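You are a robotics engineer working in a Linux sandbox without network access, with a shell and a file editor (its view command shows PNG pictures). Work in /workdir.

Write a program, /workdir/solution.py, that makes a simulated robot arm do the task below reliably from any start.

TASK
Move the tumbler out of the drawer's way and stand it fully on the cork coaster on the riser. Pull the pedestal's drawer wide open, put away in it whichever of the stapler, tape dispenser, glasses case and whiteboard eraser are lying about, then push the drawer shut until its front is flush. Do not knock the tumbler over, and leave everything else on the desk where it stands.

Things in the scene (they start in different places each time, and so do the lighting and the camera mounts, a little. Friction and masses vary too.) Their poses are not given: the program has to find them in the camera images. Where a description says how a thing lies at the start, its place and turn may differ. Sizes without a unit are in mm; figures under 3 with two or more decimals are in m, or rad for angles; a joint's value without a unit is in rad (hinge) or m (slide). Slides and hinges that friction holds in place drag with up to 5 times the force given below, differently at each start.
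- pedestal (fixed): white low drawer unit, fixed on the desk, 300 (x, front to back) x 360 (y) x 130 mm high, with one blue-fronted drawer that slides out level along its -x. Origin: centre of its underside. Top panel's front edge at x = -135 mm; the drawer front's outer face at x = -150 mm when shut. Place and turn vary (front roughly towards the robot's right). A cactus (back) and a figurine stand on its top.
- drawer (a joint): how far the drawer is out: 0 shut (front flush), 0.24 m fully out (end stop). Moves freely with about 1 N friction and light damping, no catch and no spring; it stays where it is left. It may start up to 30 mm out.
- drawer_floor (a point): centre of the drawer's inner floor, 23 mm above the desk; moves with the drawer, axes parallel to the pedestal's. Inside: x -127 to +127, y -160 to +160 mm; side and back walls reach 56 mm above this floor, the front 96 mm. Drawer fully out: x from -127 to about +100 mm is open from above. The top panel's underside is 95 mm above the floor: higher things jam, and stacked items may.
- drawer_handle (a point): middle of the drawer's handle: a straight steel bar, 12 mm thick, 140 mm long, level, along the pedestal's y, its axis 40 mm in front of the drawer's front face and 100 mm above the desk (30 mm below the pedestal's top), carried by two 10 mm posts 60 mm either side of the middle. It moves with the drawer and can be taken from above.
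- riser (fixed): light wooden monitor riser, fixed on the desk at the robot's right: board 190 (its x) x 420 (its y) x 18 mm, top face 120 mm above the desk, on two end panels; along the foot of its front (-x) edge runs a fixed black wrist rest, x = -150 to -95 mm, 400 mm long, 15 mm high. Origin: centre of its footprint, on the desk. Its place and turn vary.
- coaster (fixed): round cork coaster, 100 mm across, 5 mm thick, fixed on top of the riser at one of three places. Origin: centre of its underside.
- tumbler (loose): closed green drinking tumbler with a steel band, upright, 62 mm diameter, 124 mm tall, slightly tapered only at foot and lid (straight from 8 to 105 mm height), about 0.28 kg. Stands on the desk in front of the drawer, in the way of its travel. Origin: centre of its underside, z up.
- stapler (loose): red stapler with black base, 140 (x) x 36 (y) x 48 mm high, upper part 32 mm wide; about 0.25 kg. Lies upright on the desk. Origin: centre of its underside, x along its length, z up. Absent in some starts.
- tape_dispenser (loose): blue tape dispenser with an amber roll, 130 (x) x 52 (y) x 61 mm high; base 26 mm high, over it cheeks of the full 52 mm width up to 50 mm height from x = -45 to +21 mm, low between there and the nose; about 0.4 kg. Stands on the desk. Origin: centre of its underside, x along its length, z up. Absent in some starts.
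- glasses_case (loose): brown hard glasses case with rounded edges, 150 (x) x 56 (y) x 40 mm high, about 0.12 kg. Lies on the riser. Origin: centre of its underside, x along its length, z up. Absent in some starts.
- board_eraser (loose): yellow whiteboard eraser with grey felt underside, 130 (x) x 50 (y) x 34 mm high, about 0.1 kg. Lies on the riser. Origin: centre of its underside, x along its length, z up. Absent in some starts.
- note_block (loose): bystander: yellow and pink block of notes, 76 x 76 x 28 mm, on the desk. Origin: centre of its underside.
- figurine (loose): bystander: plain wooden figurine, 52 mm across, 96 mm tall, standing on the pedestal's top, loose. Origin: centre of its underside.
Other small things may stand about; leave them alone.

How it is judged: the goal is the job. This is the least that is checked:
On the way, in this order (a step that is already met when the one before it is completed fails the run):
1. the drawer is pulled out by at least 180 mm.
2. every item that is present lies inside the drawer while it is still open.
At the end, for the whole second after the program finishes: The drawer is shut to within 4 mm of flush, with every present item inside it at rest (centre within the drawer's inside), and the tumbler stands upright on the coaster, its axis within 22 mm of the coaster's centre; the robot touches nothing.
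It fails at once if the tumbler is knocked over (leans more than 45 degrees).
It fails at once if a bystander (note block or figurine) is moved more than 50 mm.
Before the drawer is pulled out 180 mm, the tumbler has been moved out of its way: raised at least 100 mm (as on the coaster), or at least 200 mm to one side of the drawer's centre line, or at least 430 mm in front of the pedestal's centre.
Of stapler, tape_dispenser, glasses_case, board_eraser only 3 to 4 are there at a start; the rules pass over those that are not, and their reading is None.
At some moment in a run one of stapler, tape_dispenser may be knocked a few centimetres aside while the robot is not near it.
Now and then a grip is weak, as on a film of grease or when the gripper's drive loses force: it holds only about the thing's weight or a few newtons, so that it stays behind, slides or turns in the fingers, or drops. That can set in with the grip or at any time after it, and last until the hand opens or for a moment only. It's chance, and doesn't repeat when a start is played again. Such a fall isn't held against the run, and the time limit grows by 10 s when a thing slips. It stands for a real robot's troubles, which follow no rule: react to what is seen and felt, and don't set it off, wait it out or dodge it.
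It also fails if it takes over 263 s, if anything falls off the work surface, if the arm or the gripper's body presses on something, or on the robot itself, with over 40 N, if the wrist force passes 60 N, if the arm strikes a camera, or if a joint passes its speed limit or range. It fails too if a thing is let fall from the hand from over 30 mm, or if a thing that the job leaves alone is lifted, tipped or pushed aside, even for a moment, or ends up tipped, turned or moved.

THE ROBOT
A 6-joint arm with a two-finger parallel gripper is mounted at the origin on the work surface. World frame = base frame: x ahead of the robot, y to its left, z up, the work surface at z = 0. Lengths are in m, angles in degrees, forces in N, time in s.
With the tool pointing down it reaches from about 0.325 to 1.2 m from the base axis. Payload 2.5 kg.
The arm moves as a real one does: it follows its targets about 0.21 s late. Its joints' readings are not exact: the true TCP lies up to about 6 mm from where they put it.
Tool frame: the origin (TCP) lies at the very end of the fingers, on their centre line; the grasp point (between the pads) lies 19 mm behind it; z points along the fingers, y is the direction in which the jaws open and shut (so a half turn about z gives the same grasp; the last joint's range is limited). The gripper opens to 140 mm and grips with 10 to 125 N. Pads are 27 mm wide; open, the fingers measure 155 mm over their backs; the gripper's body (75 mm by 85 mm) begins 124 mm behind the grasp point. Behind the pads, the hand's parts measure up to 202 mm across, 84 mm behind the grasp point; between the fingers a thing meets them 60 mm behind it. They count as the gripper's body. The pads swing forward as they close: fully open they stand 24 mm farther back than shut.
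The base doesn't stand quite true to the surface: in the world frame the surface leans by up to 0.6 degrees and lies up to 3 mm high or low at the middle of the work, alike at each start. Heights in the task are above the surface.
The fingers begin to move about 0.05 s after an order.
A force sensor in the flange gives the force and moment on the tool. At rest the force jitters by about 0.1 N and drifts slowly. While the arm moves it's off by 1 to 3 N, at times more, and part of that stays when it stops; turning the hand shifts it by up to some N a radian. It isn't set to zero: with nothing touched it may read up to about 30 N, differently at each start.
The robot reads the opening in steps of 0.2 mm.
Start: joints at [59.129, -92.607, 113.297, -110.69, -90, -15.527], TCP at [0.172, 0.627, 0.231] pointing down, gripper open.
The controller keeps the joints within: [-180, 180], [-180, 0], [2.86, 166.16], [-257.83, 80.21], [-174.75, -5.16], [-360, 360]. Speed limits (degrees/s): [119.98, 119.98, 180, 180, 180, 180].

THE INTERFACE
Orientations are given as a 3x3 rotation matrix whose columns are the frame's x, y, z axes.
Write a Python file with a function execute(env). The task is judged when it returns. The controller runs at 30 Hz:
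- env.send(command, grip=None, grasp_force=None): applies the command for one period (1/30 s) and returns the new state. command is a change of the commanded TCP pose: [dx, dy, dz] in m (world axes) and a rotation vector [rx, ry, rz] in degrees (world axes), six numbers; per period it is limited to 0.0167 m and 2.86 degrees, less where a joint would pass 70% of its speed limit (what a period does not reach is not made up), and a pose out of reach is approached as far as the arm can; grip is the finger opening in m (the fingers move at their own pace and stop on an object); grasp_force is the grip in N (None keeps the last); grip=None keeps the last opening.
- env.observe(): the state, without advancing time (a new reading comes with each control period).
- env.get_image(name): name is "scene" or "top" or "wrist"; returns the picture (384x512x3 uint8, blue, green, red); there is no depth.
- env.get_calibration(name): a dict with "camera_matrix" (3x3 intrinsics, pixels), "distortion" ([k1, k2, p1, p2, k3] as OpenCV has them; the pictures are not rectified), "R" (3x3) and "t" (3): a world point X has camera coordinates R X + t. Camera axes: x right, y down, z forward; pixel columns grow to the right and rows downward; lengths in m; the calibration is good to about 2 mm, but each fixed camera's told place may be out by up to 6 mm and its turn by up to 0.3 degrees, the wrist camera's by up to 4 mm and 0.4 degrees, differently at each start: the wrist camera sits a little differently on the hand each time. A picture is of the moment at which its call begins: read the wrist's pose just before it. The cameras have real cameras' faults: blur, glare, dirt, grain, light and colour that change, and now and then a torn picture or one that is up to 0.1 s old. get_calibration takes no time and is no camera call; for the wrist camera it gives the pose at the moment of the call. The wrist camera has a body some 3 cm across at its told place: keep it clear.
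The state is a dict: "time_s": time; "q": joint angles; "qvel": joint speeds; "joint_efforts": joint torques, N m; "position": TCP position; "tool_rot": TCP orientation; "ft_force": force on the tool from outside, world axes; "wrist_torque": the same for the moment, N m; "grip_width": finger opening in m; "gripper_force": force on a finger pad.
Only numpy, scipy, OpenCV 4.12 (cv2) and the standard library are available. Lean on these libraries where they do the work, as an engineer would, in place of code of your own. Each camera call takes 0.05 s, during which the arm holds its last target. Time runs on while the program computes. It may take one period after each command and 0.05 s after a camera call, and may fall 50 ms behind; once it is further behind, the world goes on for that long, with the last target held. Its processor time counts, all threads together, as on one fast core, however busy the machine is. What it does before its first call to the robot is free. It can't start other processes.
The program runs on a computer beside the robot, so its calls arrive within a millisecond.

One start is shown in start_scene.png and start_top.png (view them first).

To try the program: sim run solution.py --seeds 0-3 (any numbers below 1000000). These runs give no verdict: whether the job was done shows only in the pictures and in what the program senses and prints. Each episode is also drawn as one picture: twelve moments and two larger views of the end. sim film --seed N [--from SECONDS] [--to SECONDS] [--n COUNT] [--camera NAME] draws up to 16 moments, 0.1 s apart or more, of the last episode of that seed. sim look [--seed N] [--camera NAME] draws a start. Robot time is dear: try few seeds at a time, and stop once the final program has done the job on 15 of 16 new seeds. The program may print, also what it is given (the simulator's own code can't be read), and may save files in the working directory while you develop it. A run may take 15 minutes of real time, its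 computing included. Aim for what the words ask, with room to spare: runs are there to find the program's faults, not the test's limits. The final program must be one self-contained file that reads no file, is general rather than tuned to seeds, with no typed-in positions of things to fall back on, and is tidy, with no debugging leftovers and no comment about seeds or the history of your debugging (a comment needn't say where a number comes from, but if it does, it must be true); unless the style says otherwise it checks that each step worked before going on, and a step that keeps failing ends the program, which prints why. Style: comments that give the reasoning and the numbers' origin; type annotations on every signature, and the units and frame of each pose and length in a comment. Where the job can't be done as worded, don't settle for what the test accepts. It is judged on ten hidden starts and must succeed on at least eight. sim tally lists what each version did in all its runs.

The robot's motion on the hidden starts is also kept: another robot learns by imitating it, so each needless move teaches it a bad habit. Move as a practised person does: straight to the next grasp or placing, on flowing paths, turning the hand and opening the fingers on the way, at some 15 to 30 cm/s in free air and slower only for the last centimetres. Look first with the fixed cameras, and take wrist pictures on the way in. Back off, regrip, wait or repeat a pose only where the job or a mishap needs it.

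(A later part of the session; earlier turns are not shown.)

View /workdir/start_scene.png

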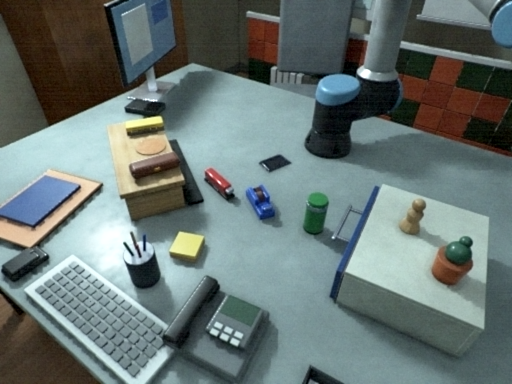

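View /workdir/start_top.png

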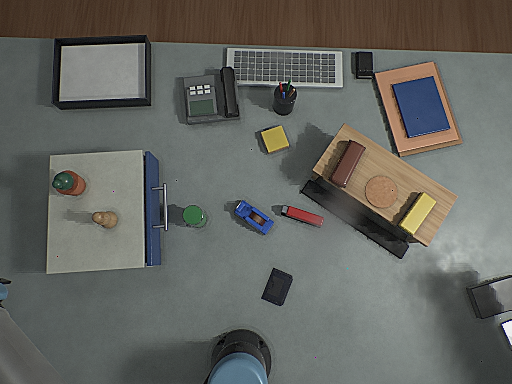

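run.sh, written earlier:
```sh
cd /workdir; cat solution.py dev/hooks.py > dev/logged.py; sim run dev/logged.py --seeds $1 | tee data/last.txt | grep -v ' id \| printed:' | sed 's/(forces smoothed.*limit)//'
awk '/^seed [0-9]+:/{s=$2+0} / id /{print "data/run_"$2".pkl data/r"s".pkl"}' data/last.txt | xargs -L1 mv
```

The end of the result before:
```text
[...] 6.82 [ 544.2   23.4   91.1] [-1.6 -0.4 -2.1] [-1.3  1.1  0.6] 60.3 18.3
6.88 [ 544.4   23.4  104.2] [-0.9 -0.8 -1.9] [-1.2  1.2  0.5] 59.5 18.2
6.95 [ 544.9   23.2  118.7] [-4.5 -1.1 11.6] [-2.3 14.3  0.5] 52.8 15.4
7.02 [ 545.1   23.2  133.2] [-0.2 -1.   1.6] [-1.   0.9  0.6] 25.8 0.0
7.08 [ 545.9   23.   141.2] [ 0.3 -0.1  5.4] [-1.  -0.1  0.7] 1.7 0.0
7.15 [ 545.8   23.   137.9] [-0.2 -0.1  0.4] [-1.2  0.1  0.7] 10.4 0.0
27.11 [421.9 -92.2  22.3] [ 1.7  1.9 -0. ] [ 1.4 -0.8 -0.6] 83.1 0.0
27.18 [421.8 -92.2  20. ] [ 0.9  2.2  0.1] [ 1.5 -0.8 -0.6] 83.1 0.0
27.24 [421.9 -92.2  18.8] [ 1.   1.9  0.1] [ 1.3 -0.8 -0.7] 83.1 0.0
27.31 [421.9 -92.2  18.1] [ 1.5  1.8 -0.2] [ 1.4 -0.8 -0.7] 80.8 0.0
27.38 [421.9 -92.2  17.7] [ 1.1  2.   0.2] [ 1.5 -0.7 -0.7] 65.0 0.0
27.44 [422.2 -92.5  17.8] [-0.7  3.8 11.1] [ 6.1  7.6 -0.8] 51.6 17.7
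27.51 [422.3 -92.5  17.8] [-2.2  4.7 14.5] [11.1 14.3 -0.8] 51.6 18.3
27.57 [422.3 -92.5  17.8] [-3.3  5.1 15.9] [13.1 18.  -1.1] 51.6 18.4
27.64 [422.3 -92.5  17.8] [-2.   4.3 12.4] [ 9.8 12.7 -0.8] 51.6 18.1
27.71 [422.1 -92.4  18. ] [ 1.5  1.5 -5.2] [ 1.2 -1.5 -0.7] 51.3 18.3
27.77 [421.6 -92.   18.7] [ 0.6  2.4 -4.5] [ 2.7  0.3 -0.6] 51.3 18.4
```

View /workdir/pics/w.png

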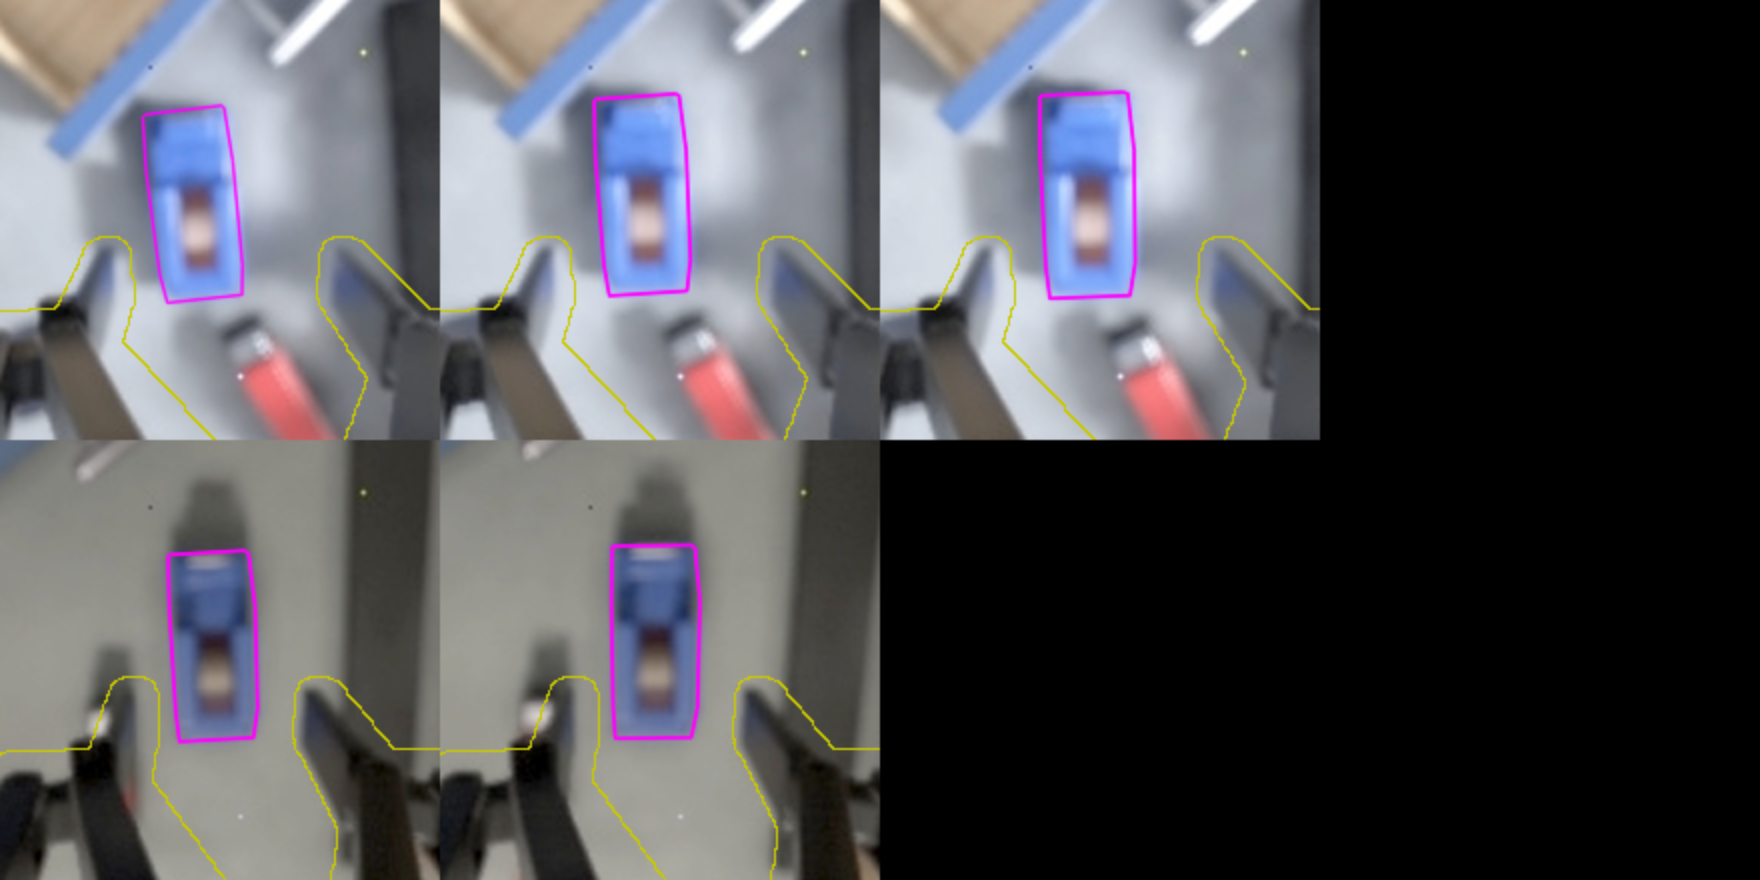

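```bash
cd /workdir; PYTHONPATH=dev python3 - <<'E'
from ed import Ed
with Ed() as r:
    r('''def judge(views''','''def underside(view: View, thing: Thing) -> float | None:
    """How far a held thing's lowest point is above where its pose puts it; None if it does not show.

    Between the pads a thing can only slide and turn in its x-z plane. With its y and z
    axes swapped, that is the plane in which `fit` moves it.
    """
    frame = np.eye(4)
    frame[:3] = np.column_stack([turn(thing.pose[3])[:, (0, 2, 1)], thing.pose[:3]])
    from_side = copy.copy(view)
    from_side.projection = view.projection @ frame
    kind = LID if thing.kind is TUMBLER else thing.kind
    pose, share = fit([from_side], Thing(replace(kind, hull=kind.hull[:, (0, 2, 1)]), np.zeros(4)), 0.015)
    if share < 0.4:
        return None
    if kind is LID:  # the lid shows its height, but hardly its tilt
        return float(to_world(pose, (0.0, kind.size[2], 0.0))[1] - kind.size[2])
    return float(to_world(pose, box(kind.size[0], 0.0, 0.0, 0.0))[:, 1].min())


def judge(views''')
    r('''                self.brake()
                raise Mishap("it slipped out''','''                self.opening, self.held_width = self.held_width + 0.012, None
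                if self.sent[2] < self.position[2]:  # do not come down on it
                    self.brake()
                raise Mishap("it slipped out''')
    r('''                break
        self.rest_force = np.array(self.state["ft_force"], float)
''','''                break
''')
    r('''        self.rest_force += 0.06 * self.jolt  # follows the drift in about half a second
''','''        # Follows the drift in about half a second, but never so fast that a contact passes for drift.
        self.rest_force += 0.06 * np.clip(self.jolt, -TOUCH, TOUCH)
''')
    r('''            if np.linalg.norm(self.jolt) > BUMP and not until():''','''            # Closing pads press a thing onto the desk; that force is no bump, as it does not grow.
            if np.linalg.norm(self.jolt) > max(BUMP, at_first + TOUCH) and not until():''')
    r("        settling = 0\n","        settling, at_first = 0, np.linalg.norm(self.jolt)\n")
    r("np.array([0.5, -0.1, 0.0]), 0.45, self.on_desk)","np.array([0.5, -0.1, 0.0]), 0.45,\n                                   lambda points: self.on_desk(points) & ~self.on_riser(points, -0.03))")
    r('''  # pose of the hand as it gripped the load
''','''  # pose of the hand as it gripped the load
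        self.seated = 0.0               # the load's `underside` as seen then: the camera's own error
''')
    r('''  # the jaws centre and align it
''','''  # the jaws centre and align it
        self.seated = self.look_at_load() or 0.0
''')
    r('''    def align_cameras''','''    def look_at_load(self) -> float | None:
        """The load's `underside` by the wrist camera."""
        view = self.robot.wrist_view()
        return underside(view, Thing(self.load.kind, shifted(self.robot.pose, *self.load.pose)))

    def sag(self) -> float:
        """How much lower the load hangs than when it was taken; a greasy grip slides unfelt."""
        seen = self.look_at_load()
        return np.inf if seen is None else self.seated - seen

    def align_cameras''')
    r('''            self.take(tumbler)
''','''            self.take(tumbler)
        if robot.position[2] < self.taken_at[2] + 0.02:
            # A fall would topple it, so see that it comes along before it is far off the desk.
            robot.run(lambda: robot.position[2] > self.taken_at[2] + 0.018)
            if 0.008 < self.sag() < np.inf:
                robot.faltered = True
                raise Mishap("it slides in the fingers")
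''')
    r('''        robot.move(lowest, CREEP, ramp=6)
        robot.run(lambda: robot.jolt[2] > TOUCH or (''','''        robot.move(lowest, CREEP, ramp=6)
        robot.run(lambda: robot.sent[2] < standing + could_slide + 0.01)
        robot.faltered |= self.sag() > 0.005
        robot.run(lambda: robot.jolt[2] > TOUCH or (''')
    r('''            robot.may_stop = lambda: False
            robot.move(down, NEAR, ramp=8)
            if robot.run(lambda: robot.jolt[2] > 2 * TOUCH):
''','''            robot.may_stop = lambda: False
            if robot.sent[2] > robot.position[2]:
                robot.steer(at_height(down, robot.position[2]))
            # Briskly to just over where it will touch: it may be sliding still, or held fast again.
            robot.steer(at_height(down, min(robot.position[2], down[2] + max(self.sag(), 0.0) + 0.008)))
            robot.move(down, CREEP, ramp=6)
            if robot.run(lambda: robot.jolt[2] > TOUCH):
''')
    r('''            if robot.sent[2] > robot.position[2]:
                robot.steer(at_height(down, robot.position[2]))
''','''            if down is self.taken_at:
                robot.brake()
''')
s=open('dev/hooks.py').read()
s=s.replace("    g0=Robot","""    sg0=Job.sag
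    def sg(s): r=sg0(s); print('  ',T(),f'sag {r*1e3:.1f} (seated {s.seated*1e3:.1f})'); return r
    Job.sag=sg
    g0=Robot""")
open('dev/hooks.py','w').write(s)
E
bash dev/run.sh 3-7 | grep -v ' see .*[^E]  \[\|  out '
```

```text
seed 3: ran (65.53 s, 1.49 s of it while the program computed)
  peaks : {'wrist_N': 40.11, 'joint_speed': 0.41}
    [0.0] look over the desk
    To put away: glasses case, eraser, stapler, tape dispenser
    [1.0] stand the tumbler on the coaster
       [6.4] sag 0.2 (seated -0.5)
       [10.1] sag -3.5 (seated -0.5)
       [11.1] contact [ 456.4 -526.5  186.1] [1.  0.2 5.1] left 14 w 61.3
    [11.9] open the drawer
    [19.8] put away the stapler
       [25.9] sag -10.5 (seated -22.3)
       [27.0] contact [609.3 168.5  42.4] [-9.2 -0.4 18.3] left 12 w 31.2
    [27.9] put away the tape dispenser
       [35.3] sag -12.2 (seated -24.5)
       [36.5] contact [544.4 150.9  42.3] [-5.2  1.4 17.8] left 12 w 51.3
    [37.3] put away the eraser
       [41.2] KNOCK 2 tape dispenser [-25.6  76.3   0.   -0.2]
       [44.6] sag -12.0 (seated -8.1)
       [45.6] contact [450.5 147.   32.5] [-2.6 -0.3  9.7] left 12 w 49.6
    [46.4] put away the glasses case
       [54.5] sag 3.2 (seated -10.6)
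       [55.6] contact [376.9 154.1  32.5] [-1.4 -0.9  5.8] left 12 w 55.3
    [56.4] shut the drawer
       [62.6] contact [485.8 227.3  82.9] [ -2.3 -10.9   3.7] left 18 w 13.1
    Done.
seed 4: ran (55.83 s, 1.42 s of it while the program computed)
  peaks : {'wrist_N': 24.12, 'joint_speed': 0.38}
    [0.0] look over the desk
    To put away: eraser, stapler, tape dispenser
    [1.2] stand the tumbler on the coaster
       [6.1] sag -0.1 (seated -6.1)
       [9.6] sag 0.7 (seated -6.1)
       [12.6] contact [ 476.3 -438.8  188.5] [0.  0.8 6.3] left 20 w 60.8
    [13.4] open the drawer
    [20.9] put away the tape dispenser
       [26.3] sag 2.8 (seated -24.5)
       [27.5] contact [573.8 203.1  42.7] [-6.5 -1.6 17.5] left 13 w 51.3
    [28.3] put away the stapler
       [35.6] sag -18.8 (seated -33.3)
       [36.5] contact [510.2 220.6  46. ] [-1.5  1.3  7.1] left 20 w 31.2
    [37.1] put away the eraser
       [44.9] sag -13.7 (seated -11.9)
       [45.9] contact [445.3 217.7  32.9] [-1.1 -1.5  5. ] left 13 w 49.8
    [46.6] shut the drawer
       [52.9] contact [470.3 284.4  83.3] [ -3.2 -11.8   6.6] left 14 w 13.1
    Done.
seed 5: ran (65.57 s, 1.6 s of it while the program computed)
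  peaks : {'wrist_N': 21.96, 'joint_speed': 0.42}
    [0.0] look over the desk
    To put away: glasses case, eraser, stapler, tape dispenser
    [1.2] stand the tumbler on the coaster
       [6.5] sag -0.2 (seated -2.5)
       [9.6] sag -5.4 (seated -2.5)
       [10.7] contact [ 557.5 -420.6  185.7] [0.6 0.8 7.7] left 13 w 61.0
    [11.6] open the drawer
    [18.9] put away the stapler
       [24.9] sag 4.2 (seated -7.5)
       [26.0] contact [632.9 116.4  42.1] [-4.   0.3 13.4] left 11 w 31.2
    [26.8] put away the tape dispenser
       [34.4] sag -26.1 (seated -37.9)
       [35.6] contact [566.6 105.3  42.3] [-5.8 -0.3 15.7] left 12 w 51.3
    [36.3] put away the eraser
       [42.9] sag -8.1 (seated -8.5)
       [44.0] contact [494.6 109.4  32.6] [-5.8 -0.7 16.2] left 12 w 49.4
    [44.7] put away the glasses case
       [54.4] sag -5.9 (seated -12.9)
       [55.5] contact [421.1 123.8  32.5] [-1.  -0.9  6.4] left 12 w 55.3
    [56.2] shut the drawer
       [62.6] contact [516.  191.7  82.9] [ -3.7 -13.4   4.9] left 13 w 13.1
    Done.
seed 6: ran (54.91 s, 1.27 s of it while the program computed)
  peaks : {'wrist_N': 19.51, 'joint_speed': 0.4}
    [0.0] look over the desk
    To put away: glasses case, eraser, tape dispenser
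    [1.2] stand the tumbler on the coaster
       [6.4] sag -0.0 (seated 2.3)
       [9.4] sag -1.9 (seated 2.3)
       [10.5] contact [ 490.8 -344.6  185.5] [0.5 2.2 9.4] left 12 w 61.8
    [11.5] open the drawer
    [18.4] put away the tape dispenser
       [24.3] sag -13.1 (seated -16.9)
       [25.4] contact [617.7 138.4  42.5] [-6.6  0.  16.9] left 12 w 51.3
    [26.2] put away the eraser
       [32.5] sag -15.8 (seated -4.2)
       [33.5] contact [545.9 155.2  32.9] [-1.1 -1.8  5.6] left 13 w 49.4
    [34.3] put away the glasses case
       [43.9] sag 4.0 (seated -6.0)
       [45.0] contact [472.  166.9  32.6] [-3.7 -0.2 14.3] left 12 w 55.3
    [45.7] shut the drawer
       [52.0] contact [507.4 236.7  83.1] [ -1.6 -10.6   3.5] left 16 w 13.1
    Done.
seed 7: ran (41.54 s, 1.27 s of it while the program computed)
  peaks : {'wrist_N': 27.74, 'joint_speed': 0.41}
    [0.0] look over the desk
    To put away: glasses case, eraser, stapler, tape dispenser
    [1.1] stand the tumbler on the coaster
       [6.3] sag -0.7 (seated -2.5)
       [9.6] sag -0.7 (seated -2.5)
       [10.6] contact [ 569.1 -397.   185.7] [0.3 0.2 7.1] left 13 w 60.8
    [11.5] open the drawer
    [18.9] put away the tape dispenser
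       [24.9] sag -2.8 (seated -20.1)
       [26.0] contact [592.5 187.5  42.4] [-6.5 -0.3 16.4] left 12 w 51.3
    [26.8] put away the stapler
       [34.2] sag -20.9 (seated -33.0)
       [35.3] contact [528.5 207.2  42.1] [-7.4 -0.7 22.1] left 11 w 31.5
    [36.0] put away the eraser
       [40.0] KNOCK 2 stapler [-53.5 -19.6   0.   -3.5]
    Stopped: there is no room left in the drawer for the eraser.
seed 3 drawn, picture: /workdir/pics/film_45_3.png
seed 4 drawn, picture: /workdir/pics/film_45_4.png
seed 5 drawn, picture: /workdir/pics/film_45_5.png
seed 6 drawn, picture: /workdir/pics/film_45_6.png
seed 7 drawn, picture: /workdir/pics/film_45_7.png
5 run
```

```bash
cd /workdir; cat > dev/dim.py <<'E'
import pickle,sys; sys.path.insert(0,'.')
from solution import *
from ld import load
rows=[]
for s in (3,4,5):
    log,ims,fits=load(s)
    F=np.array([l[2]['ft_force'] for l in log]);d=np.linalg.norm(F[4:]-F[:-4],axis=1);i=d.argmax();print(s,d[i],log[i+4][2]['time_s'],log[i+4][2]['position'])
    T=[];last=-9
    for n,st,c,im in ims:
        if n=='wrist' and st['gripper_force']>10 and st['time_s']>15 and st['time_s']-last>1.5:
            last=st['time_s'];T.append(cv2.resize((255*(im/255)**.7).astype('uint8')[135:305,210:330],None,fx=2,fy=2))
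    T+=[T[0]*0]*8;rows.append(np.hstack(T[:8]))
cv2.imwrite('pics/z.png',np.vstack(rows))
E
python3 dev/dim.py
```

View /workdir/pics/z.png

```text
3 56.95475324444054 55.8583 [0.37769479 0.15405087 0.03319009]
4 34.68349456438347 36.525 [0.51049557 0.22064745 0.0472284 ]
5 25.735256345161734 26.0667 [0.63351343 0.11636497 0.04317447]
```

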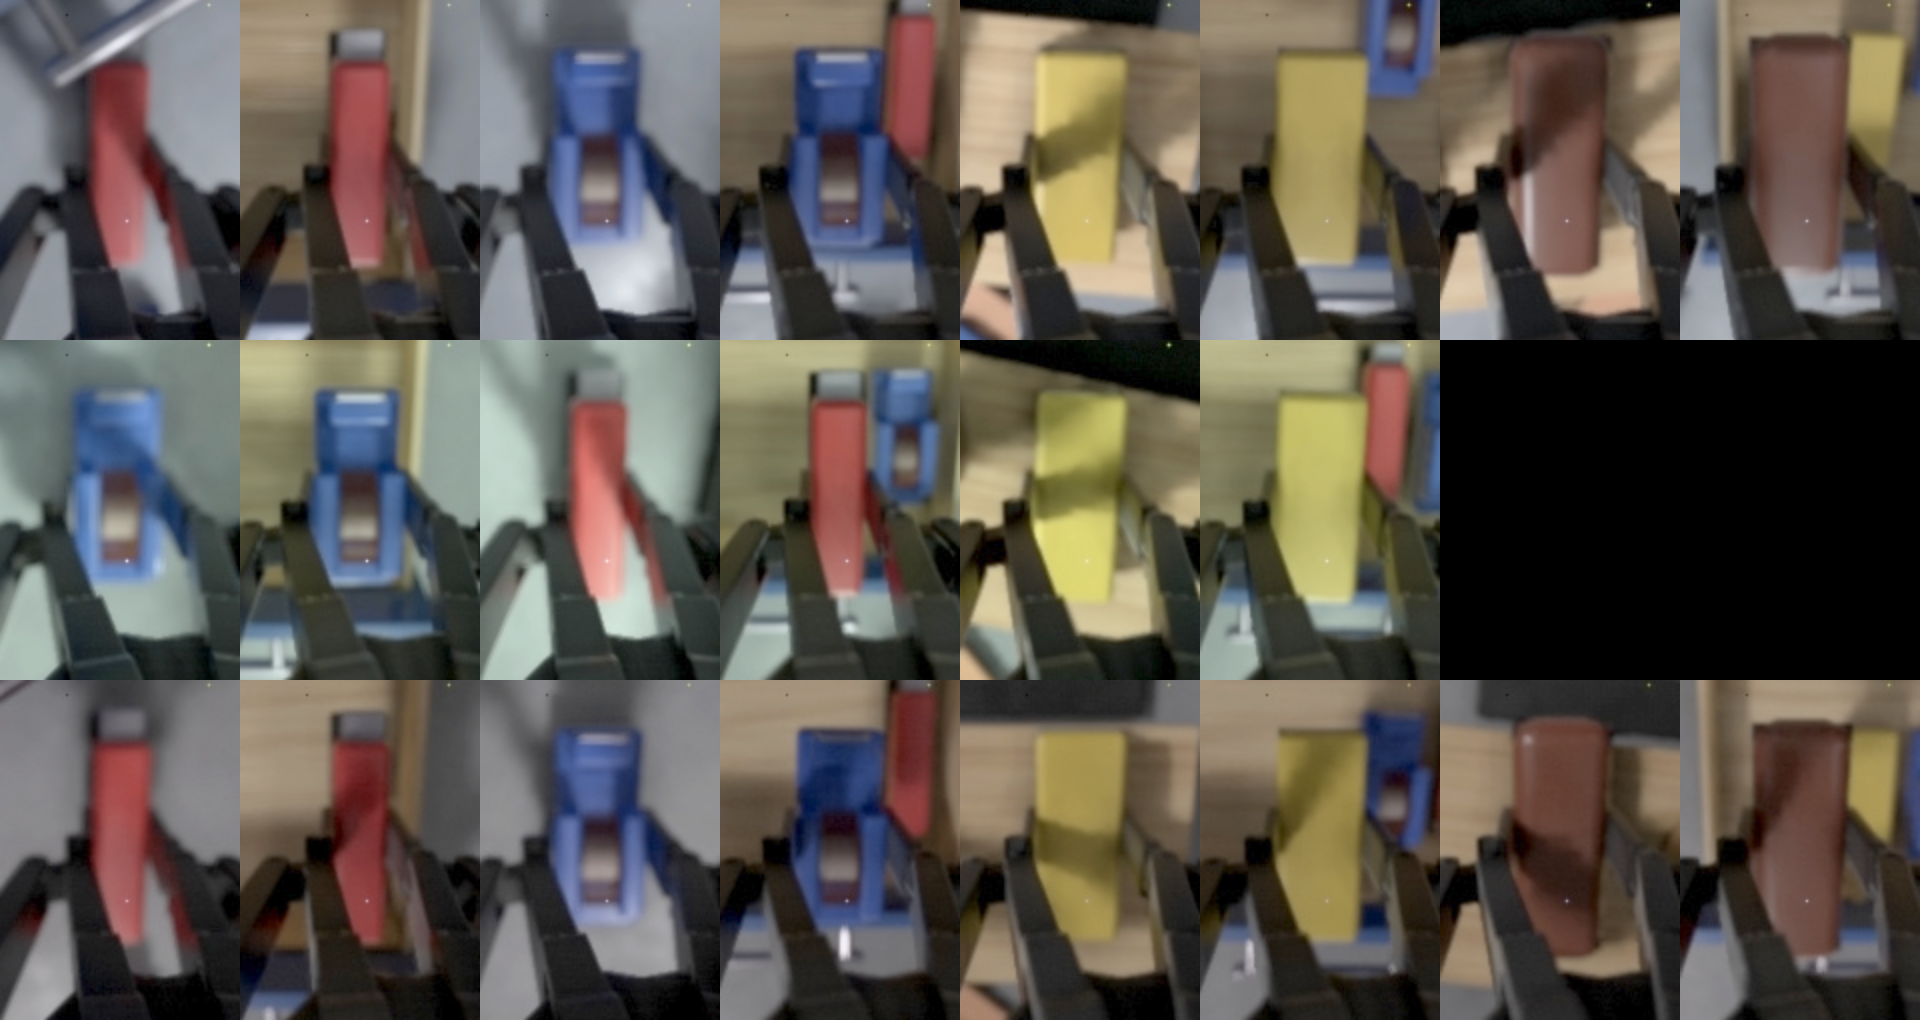

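```bash
cd /workdir; python3 dev/lg.py 3 55.4 56.3; sim film --seed 3 --from 55.6 --to 57.2 --n 2 --camera wrist; sim film --seed 3 --from 55.8 --to 57.6 --n 2; ls -t pics | head -3; python3 - <<'E'
import cv2,glob,os,numpy as np
f=sorted(glob.glob('/workdir/pics/part*'),key=os.path.getmtime)[-2:]
cv2.imwrite('/workdir/pics/z.png',cv2.resize(np.vstack([cv2.imread(x) for x in f]),None,fx=1.6,fy=1.6,interpolation=cv2.INTER_CUBIC))
E
```

View /workdir/pics/z.png

```text
55.42 [ 376.8  154.1   35.6] [-0.8  0.1 -1.4] [ 0.3  0.1  0.1] 55.3 18.5
55.46 [ 376.8  154.1   35.1] [-0.9  0.1 -1.4] [ 0.3  0.2  0. ] 55.3 18.5
55.49 [ 376.8  154.1   34.7] [-1.  -0.6 -1.9] [ 0.2  0.   0.1] 55.3 18.5
55.52 [ 376.8  154.1   34.2] [-1.2 -0.2 -1.6] [ 0.2  0.1  0. ] 55.3 18.5
55.56 [ 376.8  154.1   33.8] [-0.9 -0.3 -1.3] [ 0.1  0.2  0. ] 55.3 18.5
55.59 [ 376.8  154.1   33.4] [-0.7 -0.3 -1.4] [ 0.2  0.3 -0.1] 55.3 18.5
55.62 [ 376.9  154.1   33. ] [-1.8 -1.   4.3] [-2.   4.7  0.4] 55.3 18.9
55.66 [ 377.   154.1   32.7] [-4.8  0.1 16.2] [ 1.2 21.4 -0.1] 55.3 19.3
55.69 [ 377.3  154.1   32.6] [-6.5 -0.  19.6] [ 1.6 27.5 -0.2] 55.3 19.8
55.73 [ 377.4  154.    32.6] [-5.5 -0.2 16. ] [ 1.8 22.1 -0.1] 55.3 19.5
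55.76 [ 377.4  154.    32.7] [-1.7 -0.3  6.9] [ 2.   5.5  0.2] 55.3 18.6
55.79 [ 377.3  154.    32.8] [-0.8 -0.5 -0.3] [ 0.3 -0.2  0. ] 57.8 0.0
55.83 [ 377.   154.    32.8] [-1.   0.1 -0.6] [ 0.2 -0.3 -0.1] 65.2 0.5
55.86 [ 377.7  154.1   33.2] [ 27.5   1.9 -30.4] [   6.4 -100.5    0.4] 68.0 13.4
55.89 [ 378.1  154.    33.5] [ 24.6   1.9 -26.3] [  6.1 -89.6   0.2] 68.4 12.0
55.92 [ 378.1  154.    33.5] [ 26.1   1.7 -29.3] [  6.4 -95.6   0.1] 68.4 12.9
55.96 [ 378.1  154.    33.6] [ 27.2   1.6 -31.8] [   6.5 -100.6    0.2] 68.4 13.5
55.99 [ 378.1  154.    33.7] [ 26.9   1.8 -29.3] [  6.5 -97.5   0.1] 68.4 13.1
56.02 [ 378.   154.    33.8] [ 26.7   1.5 -29.1] [  6.4 -97.2   0.2] 68.4 13.1
56.06 [ 378.   154.    34.2] [ 25.8   1.2 -28.2] [  6.1 -94.5   0.2] 68.4 12.8
56.09 [ 378.   154.    34.8] [ 25.4   1.  -28.2] [  5.7 -93.6   0.2] 68.4 12.8
56.12 [ 377.9  154.    35.8] [ 24.    0.4 -28.1] [  4.9 -89.2   0.3] 68.4 12.0
56.16 [ 377.8  154.    37.4] [10.9  0.7 -6.7] [  2.  -38.6   0.2] 68.7 4.2
56.19 [ 377.5  154.    39.7] [ 2.3 -0.2 -2.9] [ 0.3 -7.8  0.1] 68.9 0.8
56.27 [ 376.7  154.    48.3] [-0.8 -0.  -1. ] [ 0.1  0.2  0. ] 69.2 0.0
picture: /workdir/pics/part_3_3.png
picture: /workdir/pics/part_4_3.png
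part_4_3.png
part_3_3.png
z.png
```

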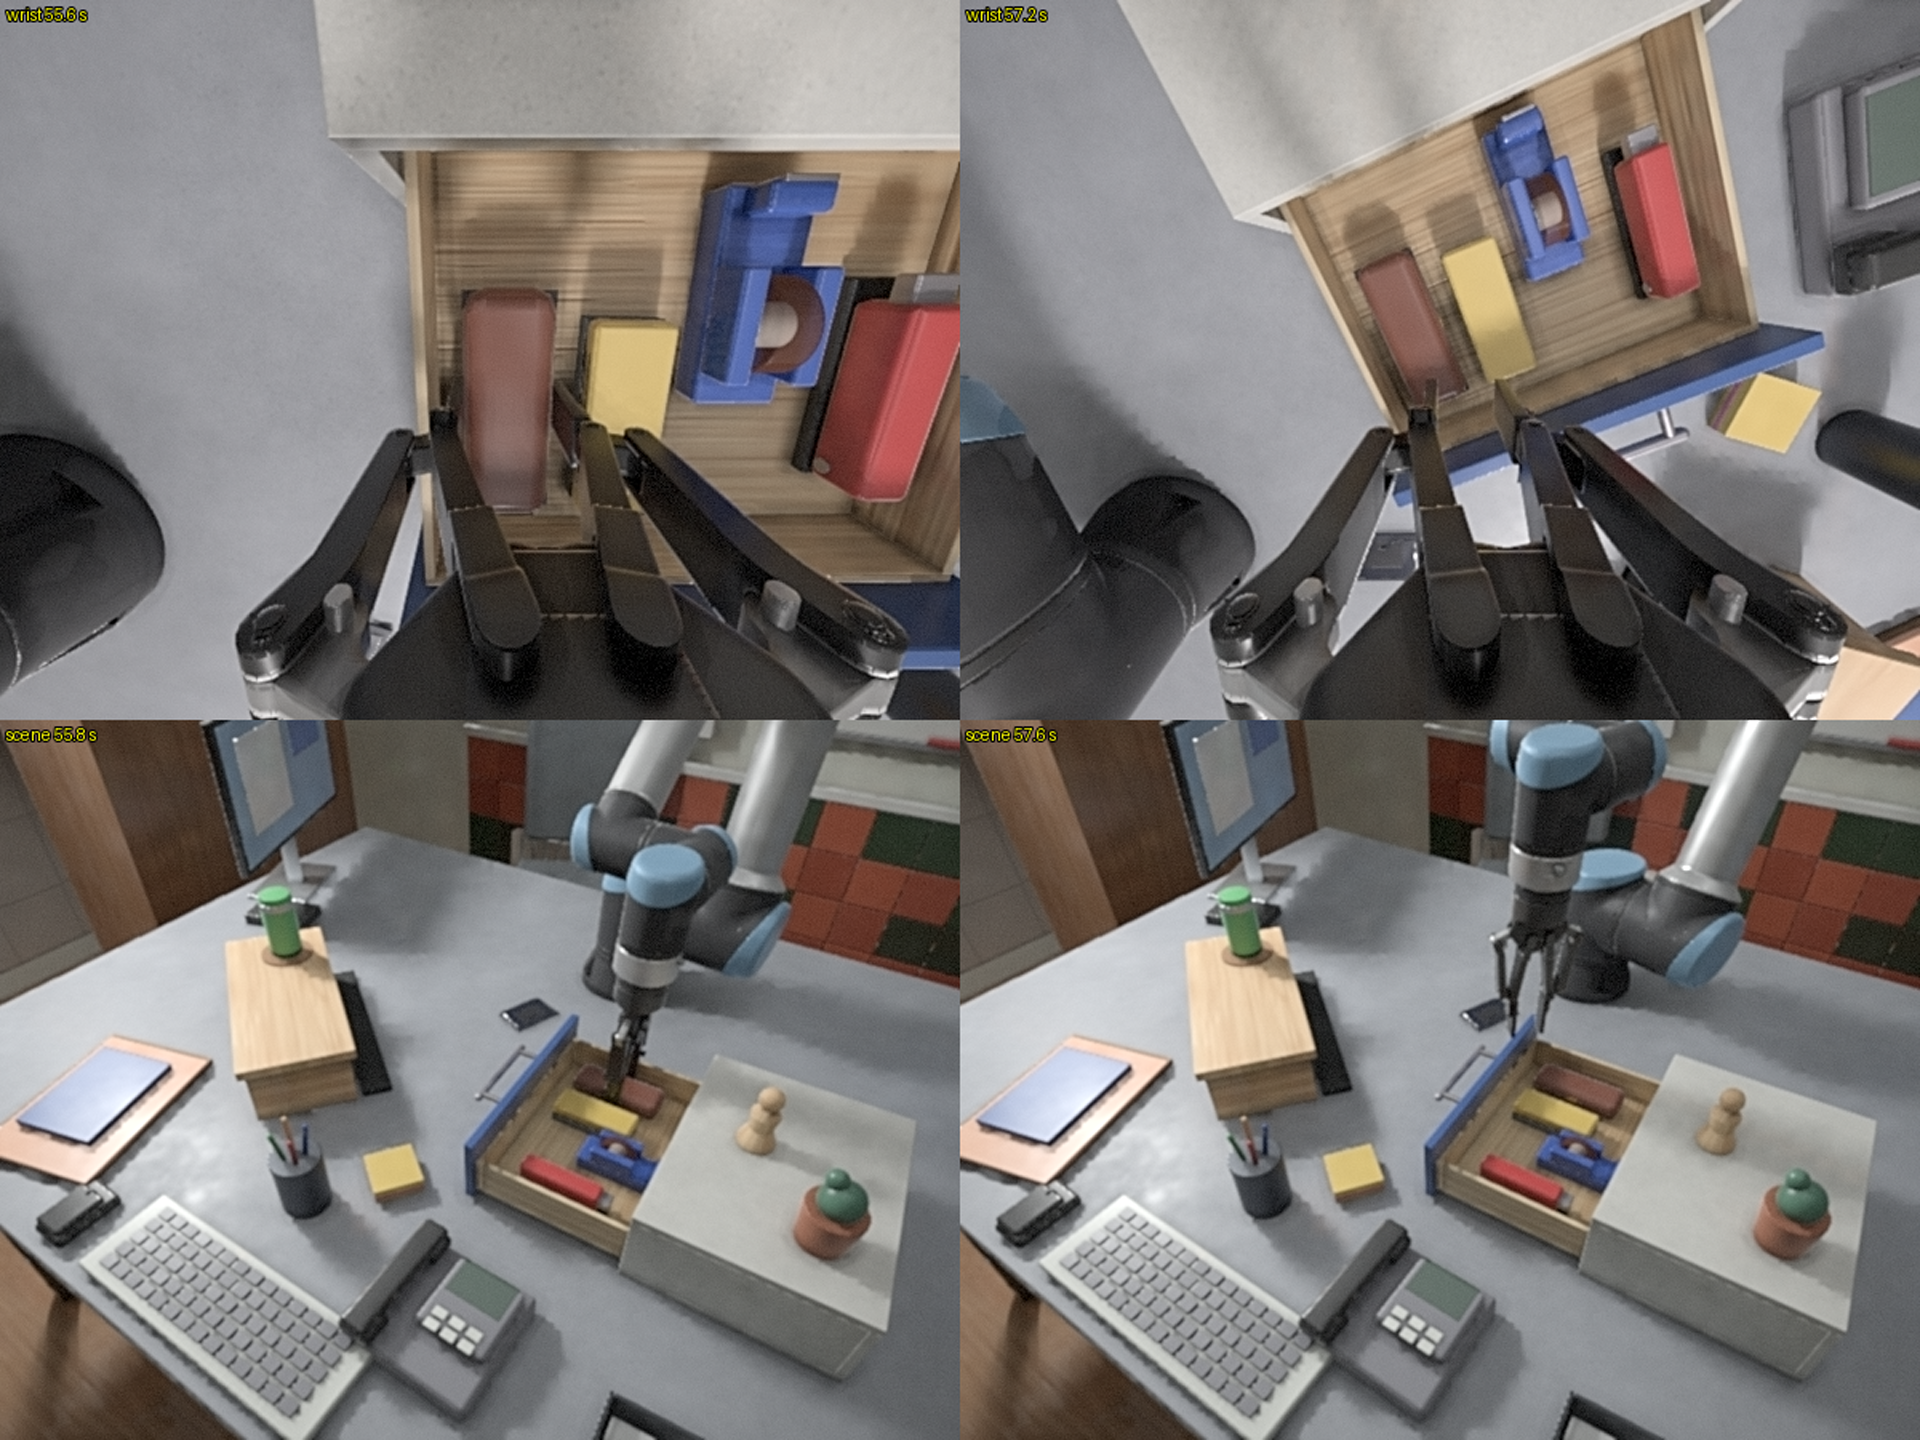

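```bash
cd /workdir; PYTHONPATH=dev python3 - <<'E'
from ed import Ed
with Ed() as r:
    r.between("def underside(","def judge(",'''def end_profile(view: View, thing: Thing) -> Array:
    """How the colour rises across the top edge of a thing's -x end: 80 values, 1 mm apart."""
    hull = LID.hull if thing.kind is TUMBLER else thing.kind.hull
    end = hull[hull[:, 0] < hull[:, 0].min() + 0.001]
    grid = list(product(np.arange(-40, 40) / 1000 + end[0, 0], end[:, 1].mean() + (0.0, -0.004, -0.008) * np.ones(3),
                        [end[:, 2].max()]))  # on the side that the finger's link leaves in view
    colours = sample(view.log, view.project(to_world(thing.pose, grid)).reshape(80, 3, 2)).mean(axis=1)
    return np.maximum(gaussian_filter1d(colours @ thing.kind.colour, 1.5, order=1, mode="nearest"), 0.0)


''')
    r("end[:, 1].mean() + (0.0, -0.004, -0.008) * np.ones(3),","end[:, 1].mean() - np.arange(3) * 0.004,")
    r("        self.seated = 0.0               # the load's `underside` as seen then: the camera's own error","        self.seated = np.zeros(0)       # the load's `end_profile` at that moment")
    r("self.look_at_load() or 0.0","self.look_at_load()")
    r.between("    def look_at_load","    def align_cameras",'''    def look_at_load(self) -> Array:
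        """The load's `end_profile` by the wrist camera."""
        view = self.robot.wrist_view()
        return end_profile(view, Thing(self.load.kind, shifted(self.robot.pose, *self.load.pose)))

    def sag(self) -> float:
        """How far the load has slid or turned since it was taken; a greasy grip slides unfelt.

        The camera sees the far end at a slant of about 2 in 3, so that end seems to
        move along by two thirds of what it sinks, or rises as the near end sinks.
        """
        match = np.correlate(self.look_at_load(), self.seated, "full")
        return 1.5 * abs(np.argmax(match) - match.size // 2) / 1000

''')
    r("if 0.008 < self.sag() < np.inf:","if self.sag() > 0.007:")
    r("max(self.sag(), 0.0)","self.sag()")
    r("ROW_GAP, LEAST_GAP = 0.021, 0.012  # between items in the drawer: a 7.5 mm finger and room to open it",
      "ROW_GAP, LEAST_GAP = 0.021, 0.015  # between items in the drawer: a 7.5 mm finger and room for error\nWALL_GAP = 0.008                  # more beside a wall, which does not give way as an item does\nLET_GO = 0.008                    # the fingers open by this much to leave an item")
    r("        lows, highs = np.reshape([-INSIDE[1] / 2, *np.ravel(taken), INSIDE[1] / 2], (-1, 2)).T","        side = INSIDE[1] / 2 - WALL_GAP\n        lows, highs = np.reshape([-side, *np.ravel(taken), side], (-1, 2)).T")
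    r("lows[lanes[0]]))","highs[lanes[0]]))")
    r("the y (front's frame) at which the lane for `first` begins.","the y (front's frame) of the near side of the lane for `first`.")
    r.between("    def drawer_place","def handle_grasp",'''    def has_room(self, first: Thing) -> bool:
        """Whether this item and those after it fit beside what is in the drawer."""
        return self.share_drawer(first)[0] >= LEAST_GAP

    def leaves_room(self, item: Thing) -> bool:
        """Whether the other items fit in the drawer if this one stays there as it lies."""
        trial = copy.copy(self)
        trial.items, trial.stored = [other for other in self.items if other is not item], [*self.stored, item]
        return not trial.items or trial.has_room(trial.items[0])

    def drawer_place(self, item: Thing) -> Array:
        """Pose for an item in the drawer: lengthwise, in a row that starts at the near wall."""
        length, width, _ = item.kind.size
        gap, side = self.share_drawer(item)
        gap = min(gap, ROW_GAP if len(self.items) > 1 else 2 * ROW_GAP)  # the last may use what is spare
        # 35 mm behind the front, or midway between front and top panel if that is nearer.
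        x = FRONT.size[0] / 2 + min(self.out / 2, length / 2 + 0.035)
        return shifted(self.front.pose, x, side - gap - width / 2, FLOOR_Z, -np.pi)


''')
    r('''            middle = shifted(facing(thing.pose, self.front.pose[3]), z=0.019 if thing.kind.size[2] > 0.045 else 0.009)
''','''            # Of the two ways round, take the one that needs least turning for what comes next.
            heading = self.front.pose[3] - (np.pi if self.out > 0.1 else np.pi / 2)
            middle = shifted(facing(thing.pose, heading), z=0.019 if thing.kind.size[2] > 0.045 else 0.009)
''')
    r.between("            # Items on the desk come first","            self.attempt(f\"put away",'''            # The riser's items first, nearest first: from the handle they need the least turn of the hand.
            item = min(desk.items, key=lambda t: (-t.pose[2], np.linalg.norm(t.pose[:2] - self.robot.goal[:2])))
            if not desk.has_room(item):
                if not desk.askew:
                    raise StepFailed(f"there is no room left in the drawer for the {item.kind.name}")
                item = desk.askew.pop()  # it takes up the others' room: lay it straight first
                desk.stored.remove(item)
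                desk.items.append(item)
''')
    r.between("    def put_away","    def shut_drawer",'''    def put_away(self, item: Thing) -> None:
        """Lay an item in the drawer, or leave it for later if a knock there has taken its room."""
        desk = self.desk
        if self.load or not (desk.is_inside(item) and desk.leaves_room(item)):  # it may have fallen in
            self.pick(item)
            if not self.carry_to_drawer(item):
                back = shifted(self.taken_at, *self.load.pose)
                self.close_in(self.holding_at(back), 0.035, item)
                self.set_down(item, back[2], LET_GO)
                return
            self.set_down(item, FLOOR_Z, LET_GO)
            if not desk.is_inside(item):
                raise Mishap("it does not lie inside the drawer")
        desk.items.remove(item)
        desk.stored.append(item)

    def carry_to_drawer(self, item: Thing) -> bool:
        """Bring the held item over its place and start down; False if there is no room for it."""
        robot, desk = self.robot, self.desk
        for _ in range(TRIES):
            if not desk.has_room(item):
                return False
            self.close_in(self.holding_at(desk.drawer_place(item)), 0.11, item)
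            # A last look: has the drawer been pushed, or an item knocked to where a finger will come down?
            view = robot.wrist_view(self.load)
            front, share = fit([view], desk.front, 0.04)
            pushed = share > 0.7 and abs(to_local(desk.front.pose, front[:3])[0]) > 0.016
            if not pushed and not desk.note_knocks([view], knockable(desk.stored)):
                return True
            robot.brake()
            views = [robot.wrist_view(self.load), *robot.fixed_views()]
            desk.find_drawer(views[0])
            desk.note_knocks(views, desk.stored)
        raise Mishap("things in the drawer keep moving")

''')
    r.between("    def leaves_room(self, item: Thing) -> bool:\n        \"\"\"Whether the other items fit in the drawer if this one stays as","    # Looking on the way","")
    r('''def handle_grasp(''','''def knockable(items: Iterable[Thing]) -> list[Thing]:
    """Those of the items that, the task says, may be knocked aside."""
    return [item for item in items if item.kind.name in (STAPLER.name, TAPE.name)]


def handle_grasp(''')
    r.between("        items = [item for item in items if item.pose[2] < RISER","    # Moves that the steps",'''        if knockable(items):
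            self.robot.step()  # sets the fingers going
            views = self.robot.fixed_views()
            if self.desk.note_knocks(views, knockable(items)):
                self.desk.note_knocks(views, items)  # it may have pushed the others

''')
    r.between("            outs = np.arange(0.0, 0.245","        else:\n            desk.note_knocks","            desk.find_drawer(views[0])\n")
    r('''    def note_knocks''','''    def find_drawer(self, view: View) -> None:
        """Find the drawer's front anywhere along its travel."""
        fronts = [Thing(FRONT, self.front_at(out)) for out in np.arange(0.0, 0.245, 0.004)]
        pose, share = fit([view], max(fronts, key=partial(contrast, view)))
        if share > 0.4:
            self.note_drawer(pose, view)

    def note_knocks''')
    r("self.set_down(item, 0.0, 0.007)","self.set_down(item, 0.0, LET_GO)")
    r("place()[2], 0.012)","place()[2], 3 * LET_GO)")
    r('''level: float, gap: float) -> None:
        """Lower the load onto the surface at height `level`, open by `gap` a side, and see where it is."""''','''level: float, spread: float) -> None:
        """Lower the load onto the surface at height `level`, open by `spread`, and see where it is."""''')
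    r("thing.kind.size[1] + 2 * gap, None","robot.width + spread, None")
    r.between("        # One end may lie under","            outward =",'''        # One end may lie under the handle or the top panel: then it is drawn out as it starts to rise.
        overhang = desk.panel() if desk.in_drawer(thing.pose[None, :3])[0] else desk.drawer_face(desk.out)[1]
        short = 0.015 - side_gap(solid(thing), overhang)
        if short > 0 and solid(thing).high < HANDLE_Z:
''')
    r('''    def standing(''','''    def panel(self) -> Solid:
        """The pedestal without its drawer."""
        return solid(Thing(PANEL, shifted(self.front_at(0.0), PANEL_X)))

    def standing(''')
    r("        panel = shifted(self.front_at(0.0), PANEL_X)\n","")
    r("block(shifted(panel, 0.025), PANEL.size[0] - 0.05,","block(shifted(self.front_at(0.0), PANEL_X + 0.025), PANEL.size[0] - 0.05,")
    r("solid(Thing(PANEL, panel)), ornaments","self.panel(), ornaments")
s=open('dev/hooks.py').read()
s=s.replace(" (seated {s.seated*1e3:.1f})","").replace("        return r\n    a0=","        if a==(0.04,): print('      front',to_local(thing.pose,r[0][:3])*1e3,round(r[1],2))\n        return r\n    a0=")
open('dev/hooks.py','w').write(s)
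E
bash dev/run.sh 3,7,8,10,12,13 | grep -v ' see .*[^E]  \[\|  out \|drawn'
```

```text
seed 3: ran (67.2 s, 1.55 s of it while the program computed)
  peaks : {'wrist_N': 31.83, 'joint_speed': 0.42}
    [0.0] look over the desk
    To put away: glasses case, eraser, stapler, tape dispenser
    [1.1] stand the tumbler on the coaster
       [6.4] sag 0.0
       [10.1] sag 1.5
       [11.1] contact [ 456.1 -525.9  186.1] [1.  0.7 5.4] left 14 w 61.3
    [12.0] open the drawer
    [19.8] put away the eraser
       [26.0] WEAK [389.4 130.  150. ] 7.5 49.6
    While trying to put away the eraser: the grip went weak.
       [26.1] sag 0.0
       [27.5] contact [381.6 144.2  34.7] [-3.4 -0.5 11.3] left 3 w 48.9
          front [-0.6 -5.8  0. ] 0.26
       [28.5] sag 0.0
       [28.5] contact [382.1 144.2  32.5] [-7.   0.5 17.3] left 85 w 49.4
    [29.4] put away the glasses case
       [33.9] WEAK [ 532.1 -432.3  124.7] 7.6 55.8
    While trying to put away the glasses case: the grip went weak.
       [34.0] contact [ 532.  -432.1  129.4] [-0.2  0.3 -1.6] left 0 w 55.8
       [34.2] sag 0.0
          front [ 0.6 -4.5  0. ] 0.48
       [38.6] sag 1.5
       [40.1] contact [455.5 157.3  27.3] [0.3 0.1 1.5] left 0 w 55.3
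       [40.5] KNOCK 2 tape dispenser [-26.5  71.5   0.    0. ]
    [41.2] put away the stapler
          front [  8.4 -14.6   0. ] 0.5
       [47.2] sag 0.0
       [48.3] contact [522.2 165.   42.1] [-6.3 -0.8 19.3] left 11 w 31.2
    [49.1] put away the tape dispenser
          front [  5.6 -14.9   0. ] 0.54
       [56.2] sag 0.0
       [57.4] contact [589.7 152.9  42.3] [-8.   0.8 17.9] left 12 w 51.3
    [58.1] shut the drawer
       [64.3] contact [484.1 227.3  82.9] [ -1.2 -11.5   3.7] left 18 w 13.1
    Done.
seed 7: ran (68.06 s, 1.62 s of it while the program computed)
  peaks : {'wrist_N': 24.0, 'joint_speed': 0.42}
    [0.0] look over the desk
    To put away: glasses case, eraser, stapler, tape dispenser
    [1.1] stand the tumbler on the coaster
       [6.4] sag 0.0
       [9.7] sag 7.5
       [11.6] contact [ 568.3 -399.2  192.3] [0.5 1.1 9.2] left 28 w 60.5
    [12.2] open the drawer
    [19.9] put away the eraser
          front [ 0.3 -3.   0. ] 0.38
       [26.9] sag 1.5
       [28.0] contact [373.5 202.2  32.5] [-2.9 -1.5 11. ] left 12 w 49.4
    [28.8] put away the glasses case
          front [-0.  -2.3  0. ] 0.54
       [39.0] sag 0.0
       [40.1] contact [447.9 206.7  32.5] [-3.3 -1.2 13.1] left 12 w 55.3
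       [40.5] KNOCK 2 stapler [-53.3 -19.3   0.   -3.3]
    [41.1] put away the tape dispenser
          front [-0.2 -2.9  0. ] 0.56
       [47.4] sag 0.0
       [48.5] contact [521.4 191.2  42.2] [-6.9 -0.4 16.1] left 12 w 51.3
    [49.3] put away the stapler
          front [-0.7 -3.3  0. ] 0.44
       [57.0] sag 1.5
       [58.1] contact [590.  201.2  42. ] [-6.6 -0.2 18.3] left 11 w 31.2
    [58.8] shut the drawer
       [65.1] contact [485.4 273.1  83.1] [ -2.1 -12.7   5.7] left 17 w 13.1
    Done.
seed 8: ran (59.06 s, 1.39 s of it while the program computed)
  peaks : {'wrist_N': 23.49, 'joint_speed': 0.41}
    [0.0] look over the desk
    To put away: glasses case, eraser, stapler
    [1.2] stand the tumbler on the coaster
    While trying to stand the tumbler on the coaster: the grip went weak.
       [6.2] contact [482.8 138.9  60.2] [ 0.8 -0.4 -2.1] left 0 w 61.0
       [6.2] WEAK [482.7 138.9  61.1] 8.1 61.0
       [6.3] sag 1.5
       [7.6] sag 0.0
       [10.0] sag 3.0
       [11.1] contact [ 659.1 -214.8  185.2] [-1.2  2.8  9.5] left 11 w 60.8
    [11.9] open the drawer
    [18.7] put away the eraser
       [22.8] WEAK [ 597.  -331.9  126. ] 6.6 49.8
    While trying to put away the eraser: the grip went weak.
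       [22.8] contact [ 596.9 -331.8  129.4] [ 0.1 -0.5 -1.4] left 0 w 49.8
       [23.0] sag 1.5
          front [ 1.4 -1.5  0. ] 0.41
       [28.2] sag 0.0
       [29.2] contact [420.4 190.5  32.5] [-3.1 -2.3  9.7] left 12 w 49.4
       [29.5] KNOCK 2 stapler [23.3 37.2  0.  -0.4]
    [30.2] put away the glasses case
          front [ 4.2 -4.1  0. ] 0.42
       [38.6] sag 1.5
       [39.7] contact [492.8 208.3  32.6] [-1.4 -1.3  5.3] left 12 w 55.3
    [40.5] put away the stapler
          front [ 4.2 -4.3  0. ] 0.49
       [48.2] sag 1.5
       [49.3] contact [579.5 222.6  42. ] [-5.8 -0.4 16.4] left 11 w 31.2
    [50.0] shut the drawer
       [56.1] contact [517.3 280.   82.9] [ -0.8 -14.    4.3] left 17 w 13.1
    Done.
seed 10: ran (55.2 s, 1.28 s of it while the program computed)
  peaks : {'wrist_N': 20.0, 'joint_speed': 0.41}
    [0.0] look over the desk
    To put away: glasses case, eraser, tape dispenser
    [1.2] stand the tumbler on the coaster
       [6.8] sag 0.0
       [10.3] sag 0.0
       [11.4] contact [ 460.  -504.4  185.9] [0.8 2.5 9.4] left 13 w 61.0
    [12.2] open the drawer
    [19.6] put away the glasses case
          front [  0.5 -15.8   0. ] 0.48
       [25.7] sag 1.5
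       [26.8] contact [461.3 100.7  32.5] [-3.8 -0.7 13.2] left 12 w 55.3
    [27.6] put away the eraser
          front [  3.7 -17.9   0. ] 0.55
       [35.1] sag 3.0
       [36.1] contact [533.7  83.   32.6] [-4.5  0.1 13.9] left 12 w 49.6
    [37.0] put away the tape dispenser
          front [  7. -28.   0.] 0.81
       [44.3] sag 0.0
       [45.5] contact [625.9  73.4  42. ] [-3.8  0.3 14.5] left 11 w 51.3
    [46.2] shut the drawer
       [52.3] contact [570.3 154.8  82.8] [ -2.3 -10.4   2.9] left 21 w 13.1
    Done.
seed 12: stopped at 59.97 s: the force at the wrist passed 60 N (59.97 s, 1.53 s of it while the program computed)
  peaks : {'wrist_N': 67.37, 'joint_speed': 0.37}
    [0.0] look over the desk
    To put away: glasses case, eraser, stapler, tape dispenser
    [1.1] stand the tumbler on the coaster
       [6.0] sag 0.0
       [9.7] sag 0.0
       [10.8] contact [ 543.3 -445.3  185.7] [ 0.4 -0.2  5.1] left 13 w 60.8
    [11.7] open the drawer
       [16.8] KNOCK 2 stapler [73.8  4.5  0.   4. ]
    [20.0] put away the glasses case
          front [ 1.6 34.6  0. ] 0.49
       [27.7] sag 12.0
       [29.9] contact [359.6 289.2  32.7] [-3.4 -1.9 15.6] left 12 w 55.3
    [30.8] put away the eraser
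          front [-0.5 32.6  0. ] 0.54
       [41.8] sag 1.5
       [42.9] contact [432.1 271.9  32.5] [-1.  -1.7  5.4] left 12 w 49.4
    [43.7] put away the stapler
          front [ 0.2 32.7  0. ] 0.44
       [49.9] sag 0.0
       [51.0] contact [497.2 280.5  42.1] [-7.3 -1.6 19.9] left 11 w 31.2
    [51.9] put away the tape dispenser
          front [ 0.4 35.7  0. ] 0.45
       [59.9] sag 3.0
       [59.9] contact [562.6 258.7  96. ] [-15.8  -1.3  42.9] left 45 w 51.3
seed 13: ran (72.73 s, 2.52 s of it while the program computed)
  peaks : {'wrist_N': 24.04, 'joint_speed': 0.42}
    [0.0] look over the desk
    To put away: glasses case, eraser, stapler, tape dispenser
    [1.1] stand the tumbler on the coaster
    While trying to stand the tumbler on the coaster: the grip went weak.
       [6.3] contact [490.4  66.5  60.2] [ 0.6 -0.2 -1.5] left 0 w 61.0
       [6.3] WEAK [490.3  66.5  60.5] 9.9 61.0
       [6.5] sag 1.5
       [7.7] sag 0.0
       [10.7] sag 0.0
       [11.9] contact [ 568.5 -418.6  185.5] [ 0.   3.1 10.8] left 12 w 60.8
    [12.8] open the drawer
    [20.0] put away the glasses case
          front [ 6.8 10.9  0. ] 0.4
       [26.3] sag 1.5
       [27.4] contact [444.7 112.4  32.6] [-3.8 -0.3 13.9] left 12 w 55.3
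    [28.3] put away the eraser
          front [4.  9.6 0. ] 0.45
       [37.7] sag 1.5
       [38.8] contact [517.9  98.1  32.6] [-2.4 -2.1  9.3] left 12 w 49.4
    [39.6] put away the tape dispenser
          front [ 4.  10.3  0. ] 0.48
       [45.5] sag 1.5
       [46.7] contact [589.4  94.   42.4] [-6.8  0.5 18.1] left 12 w 51.8
       [47.0] KNOCK 2 stapler [-0.7 23.   0.   1.2]
    [47.6] put away the stapler
       [52.4] WEAK [ 378.3 -283.3   48.9] 0.0 20.3
    While trying to put away the stapler: it slipped out of the fingers.
       [55.3] FOUND stapler (0.16, 0.036, 0.048) [ 378.8 -280.2    0.    52.6]
          front [10.1  3.   0. ] 0.31
       [61.4] sag 1.5
       [62.5] contact [657.7 105.   42.1] [-4.9  0.4 15.3] left 11 w 31.2
    [63.2] shut the drawer
       [69.7] contact [552.4 182.3  83.2] [ -1.6 -12.5   3. ] left 9 w 13.1
    Done.
6 run
```

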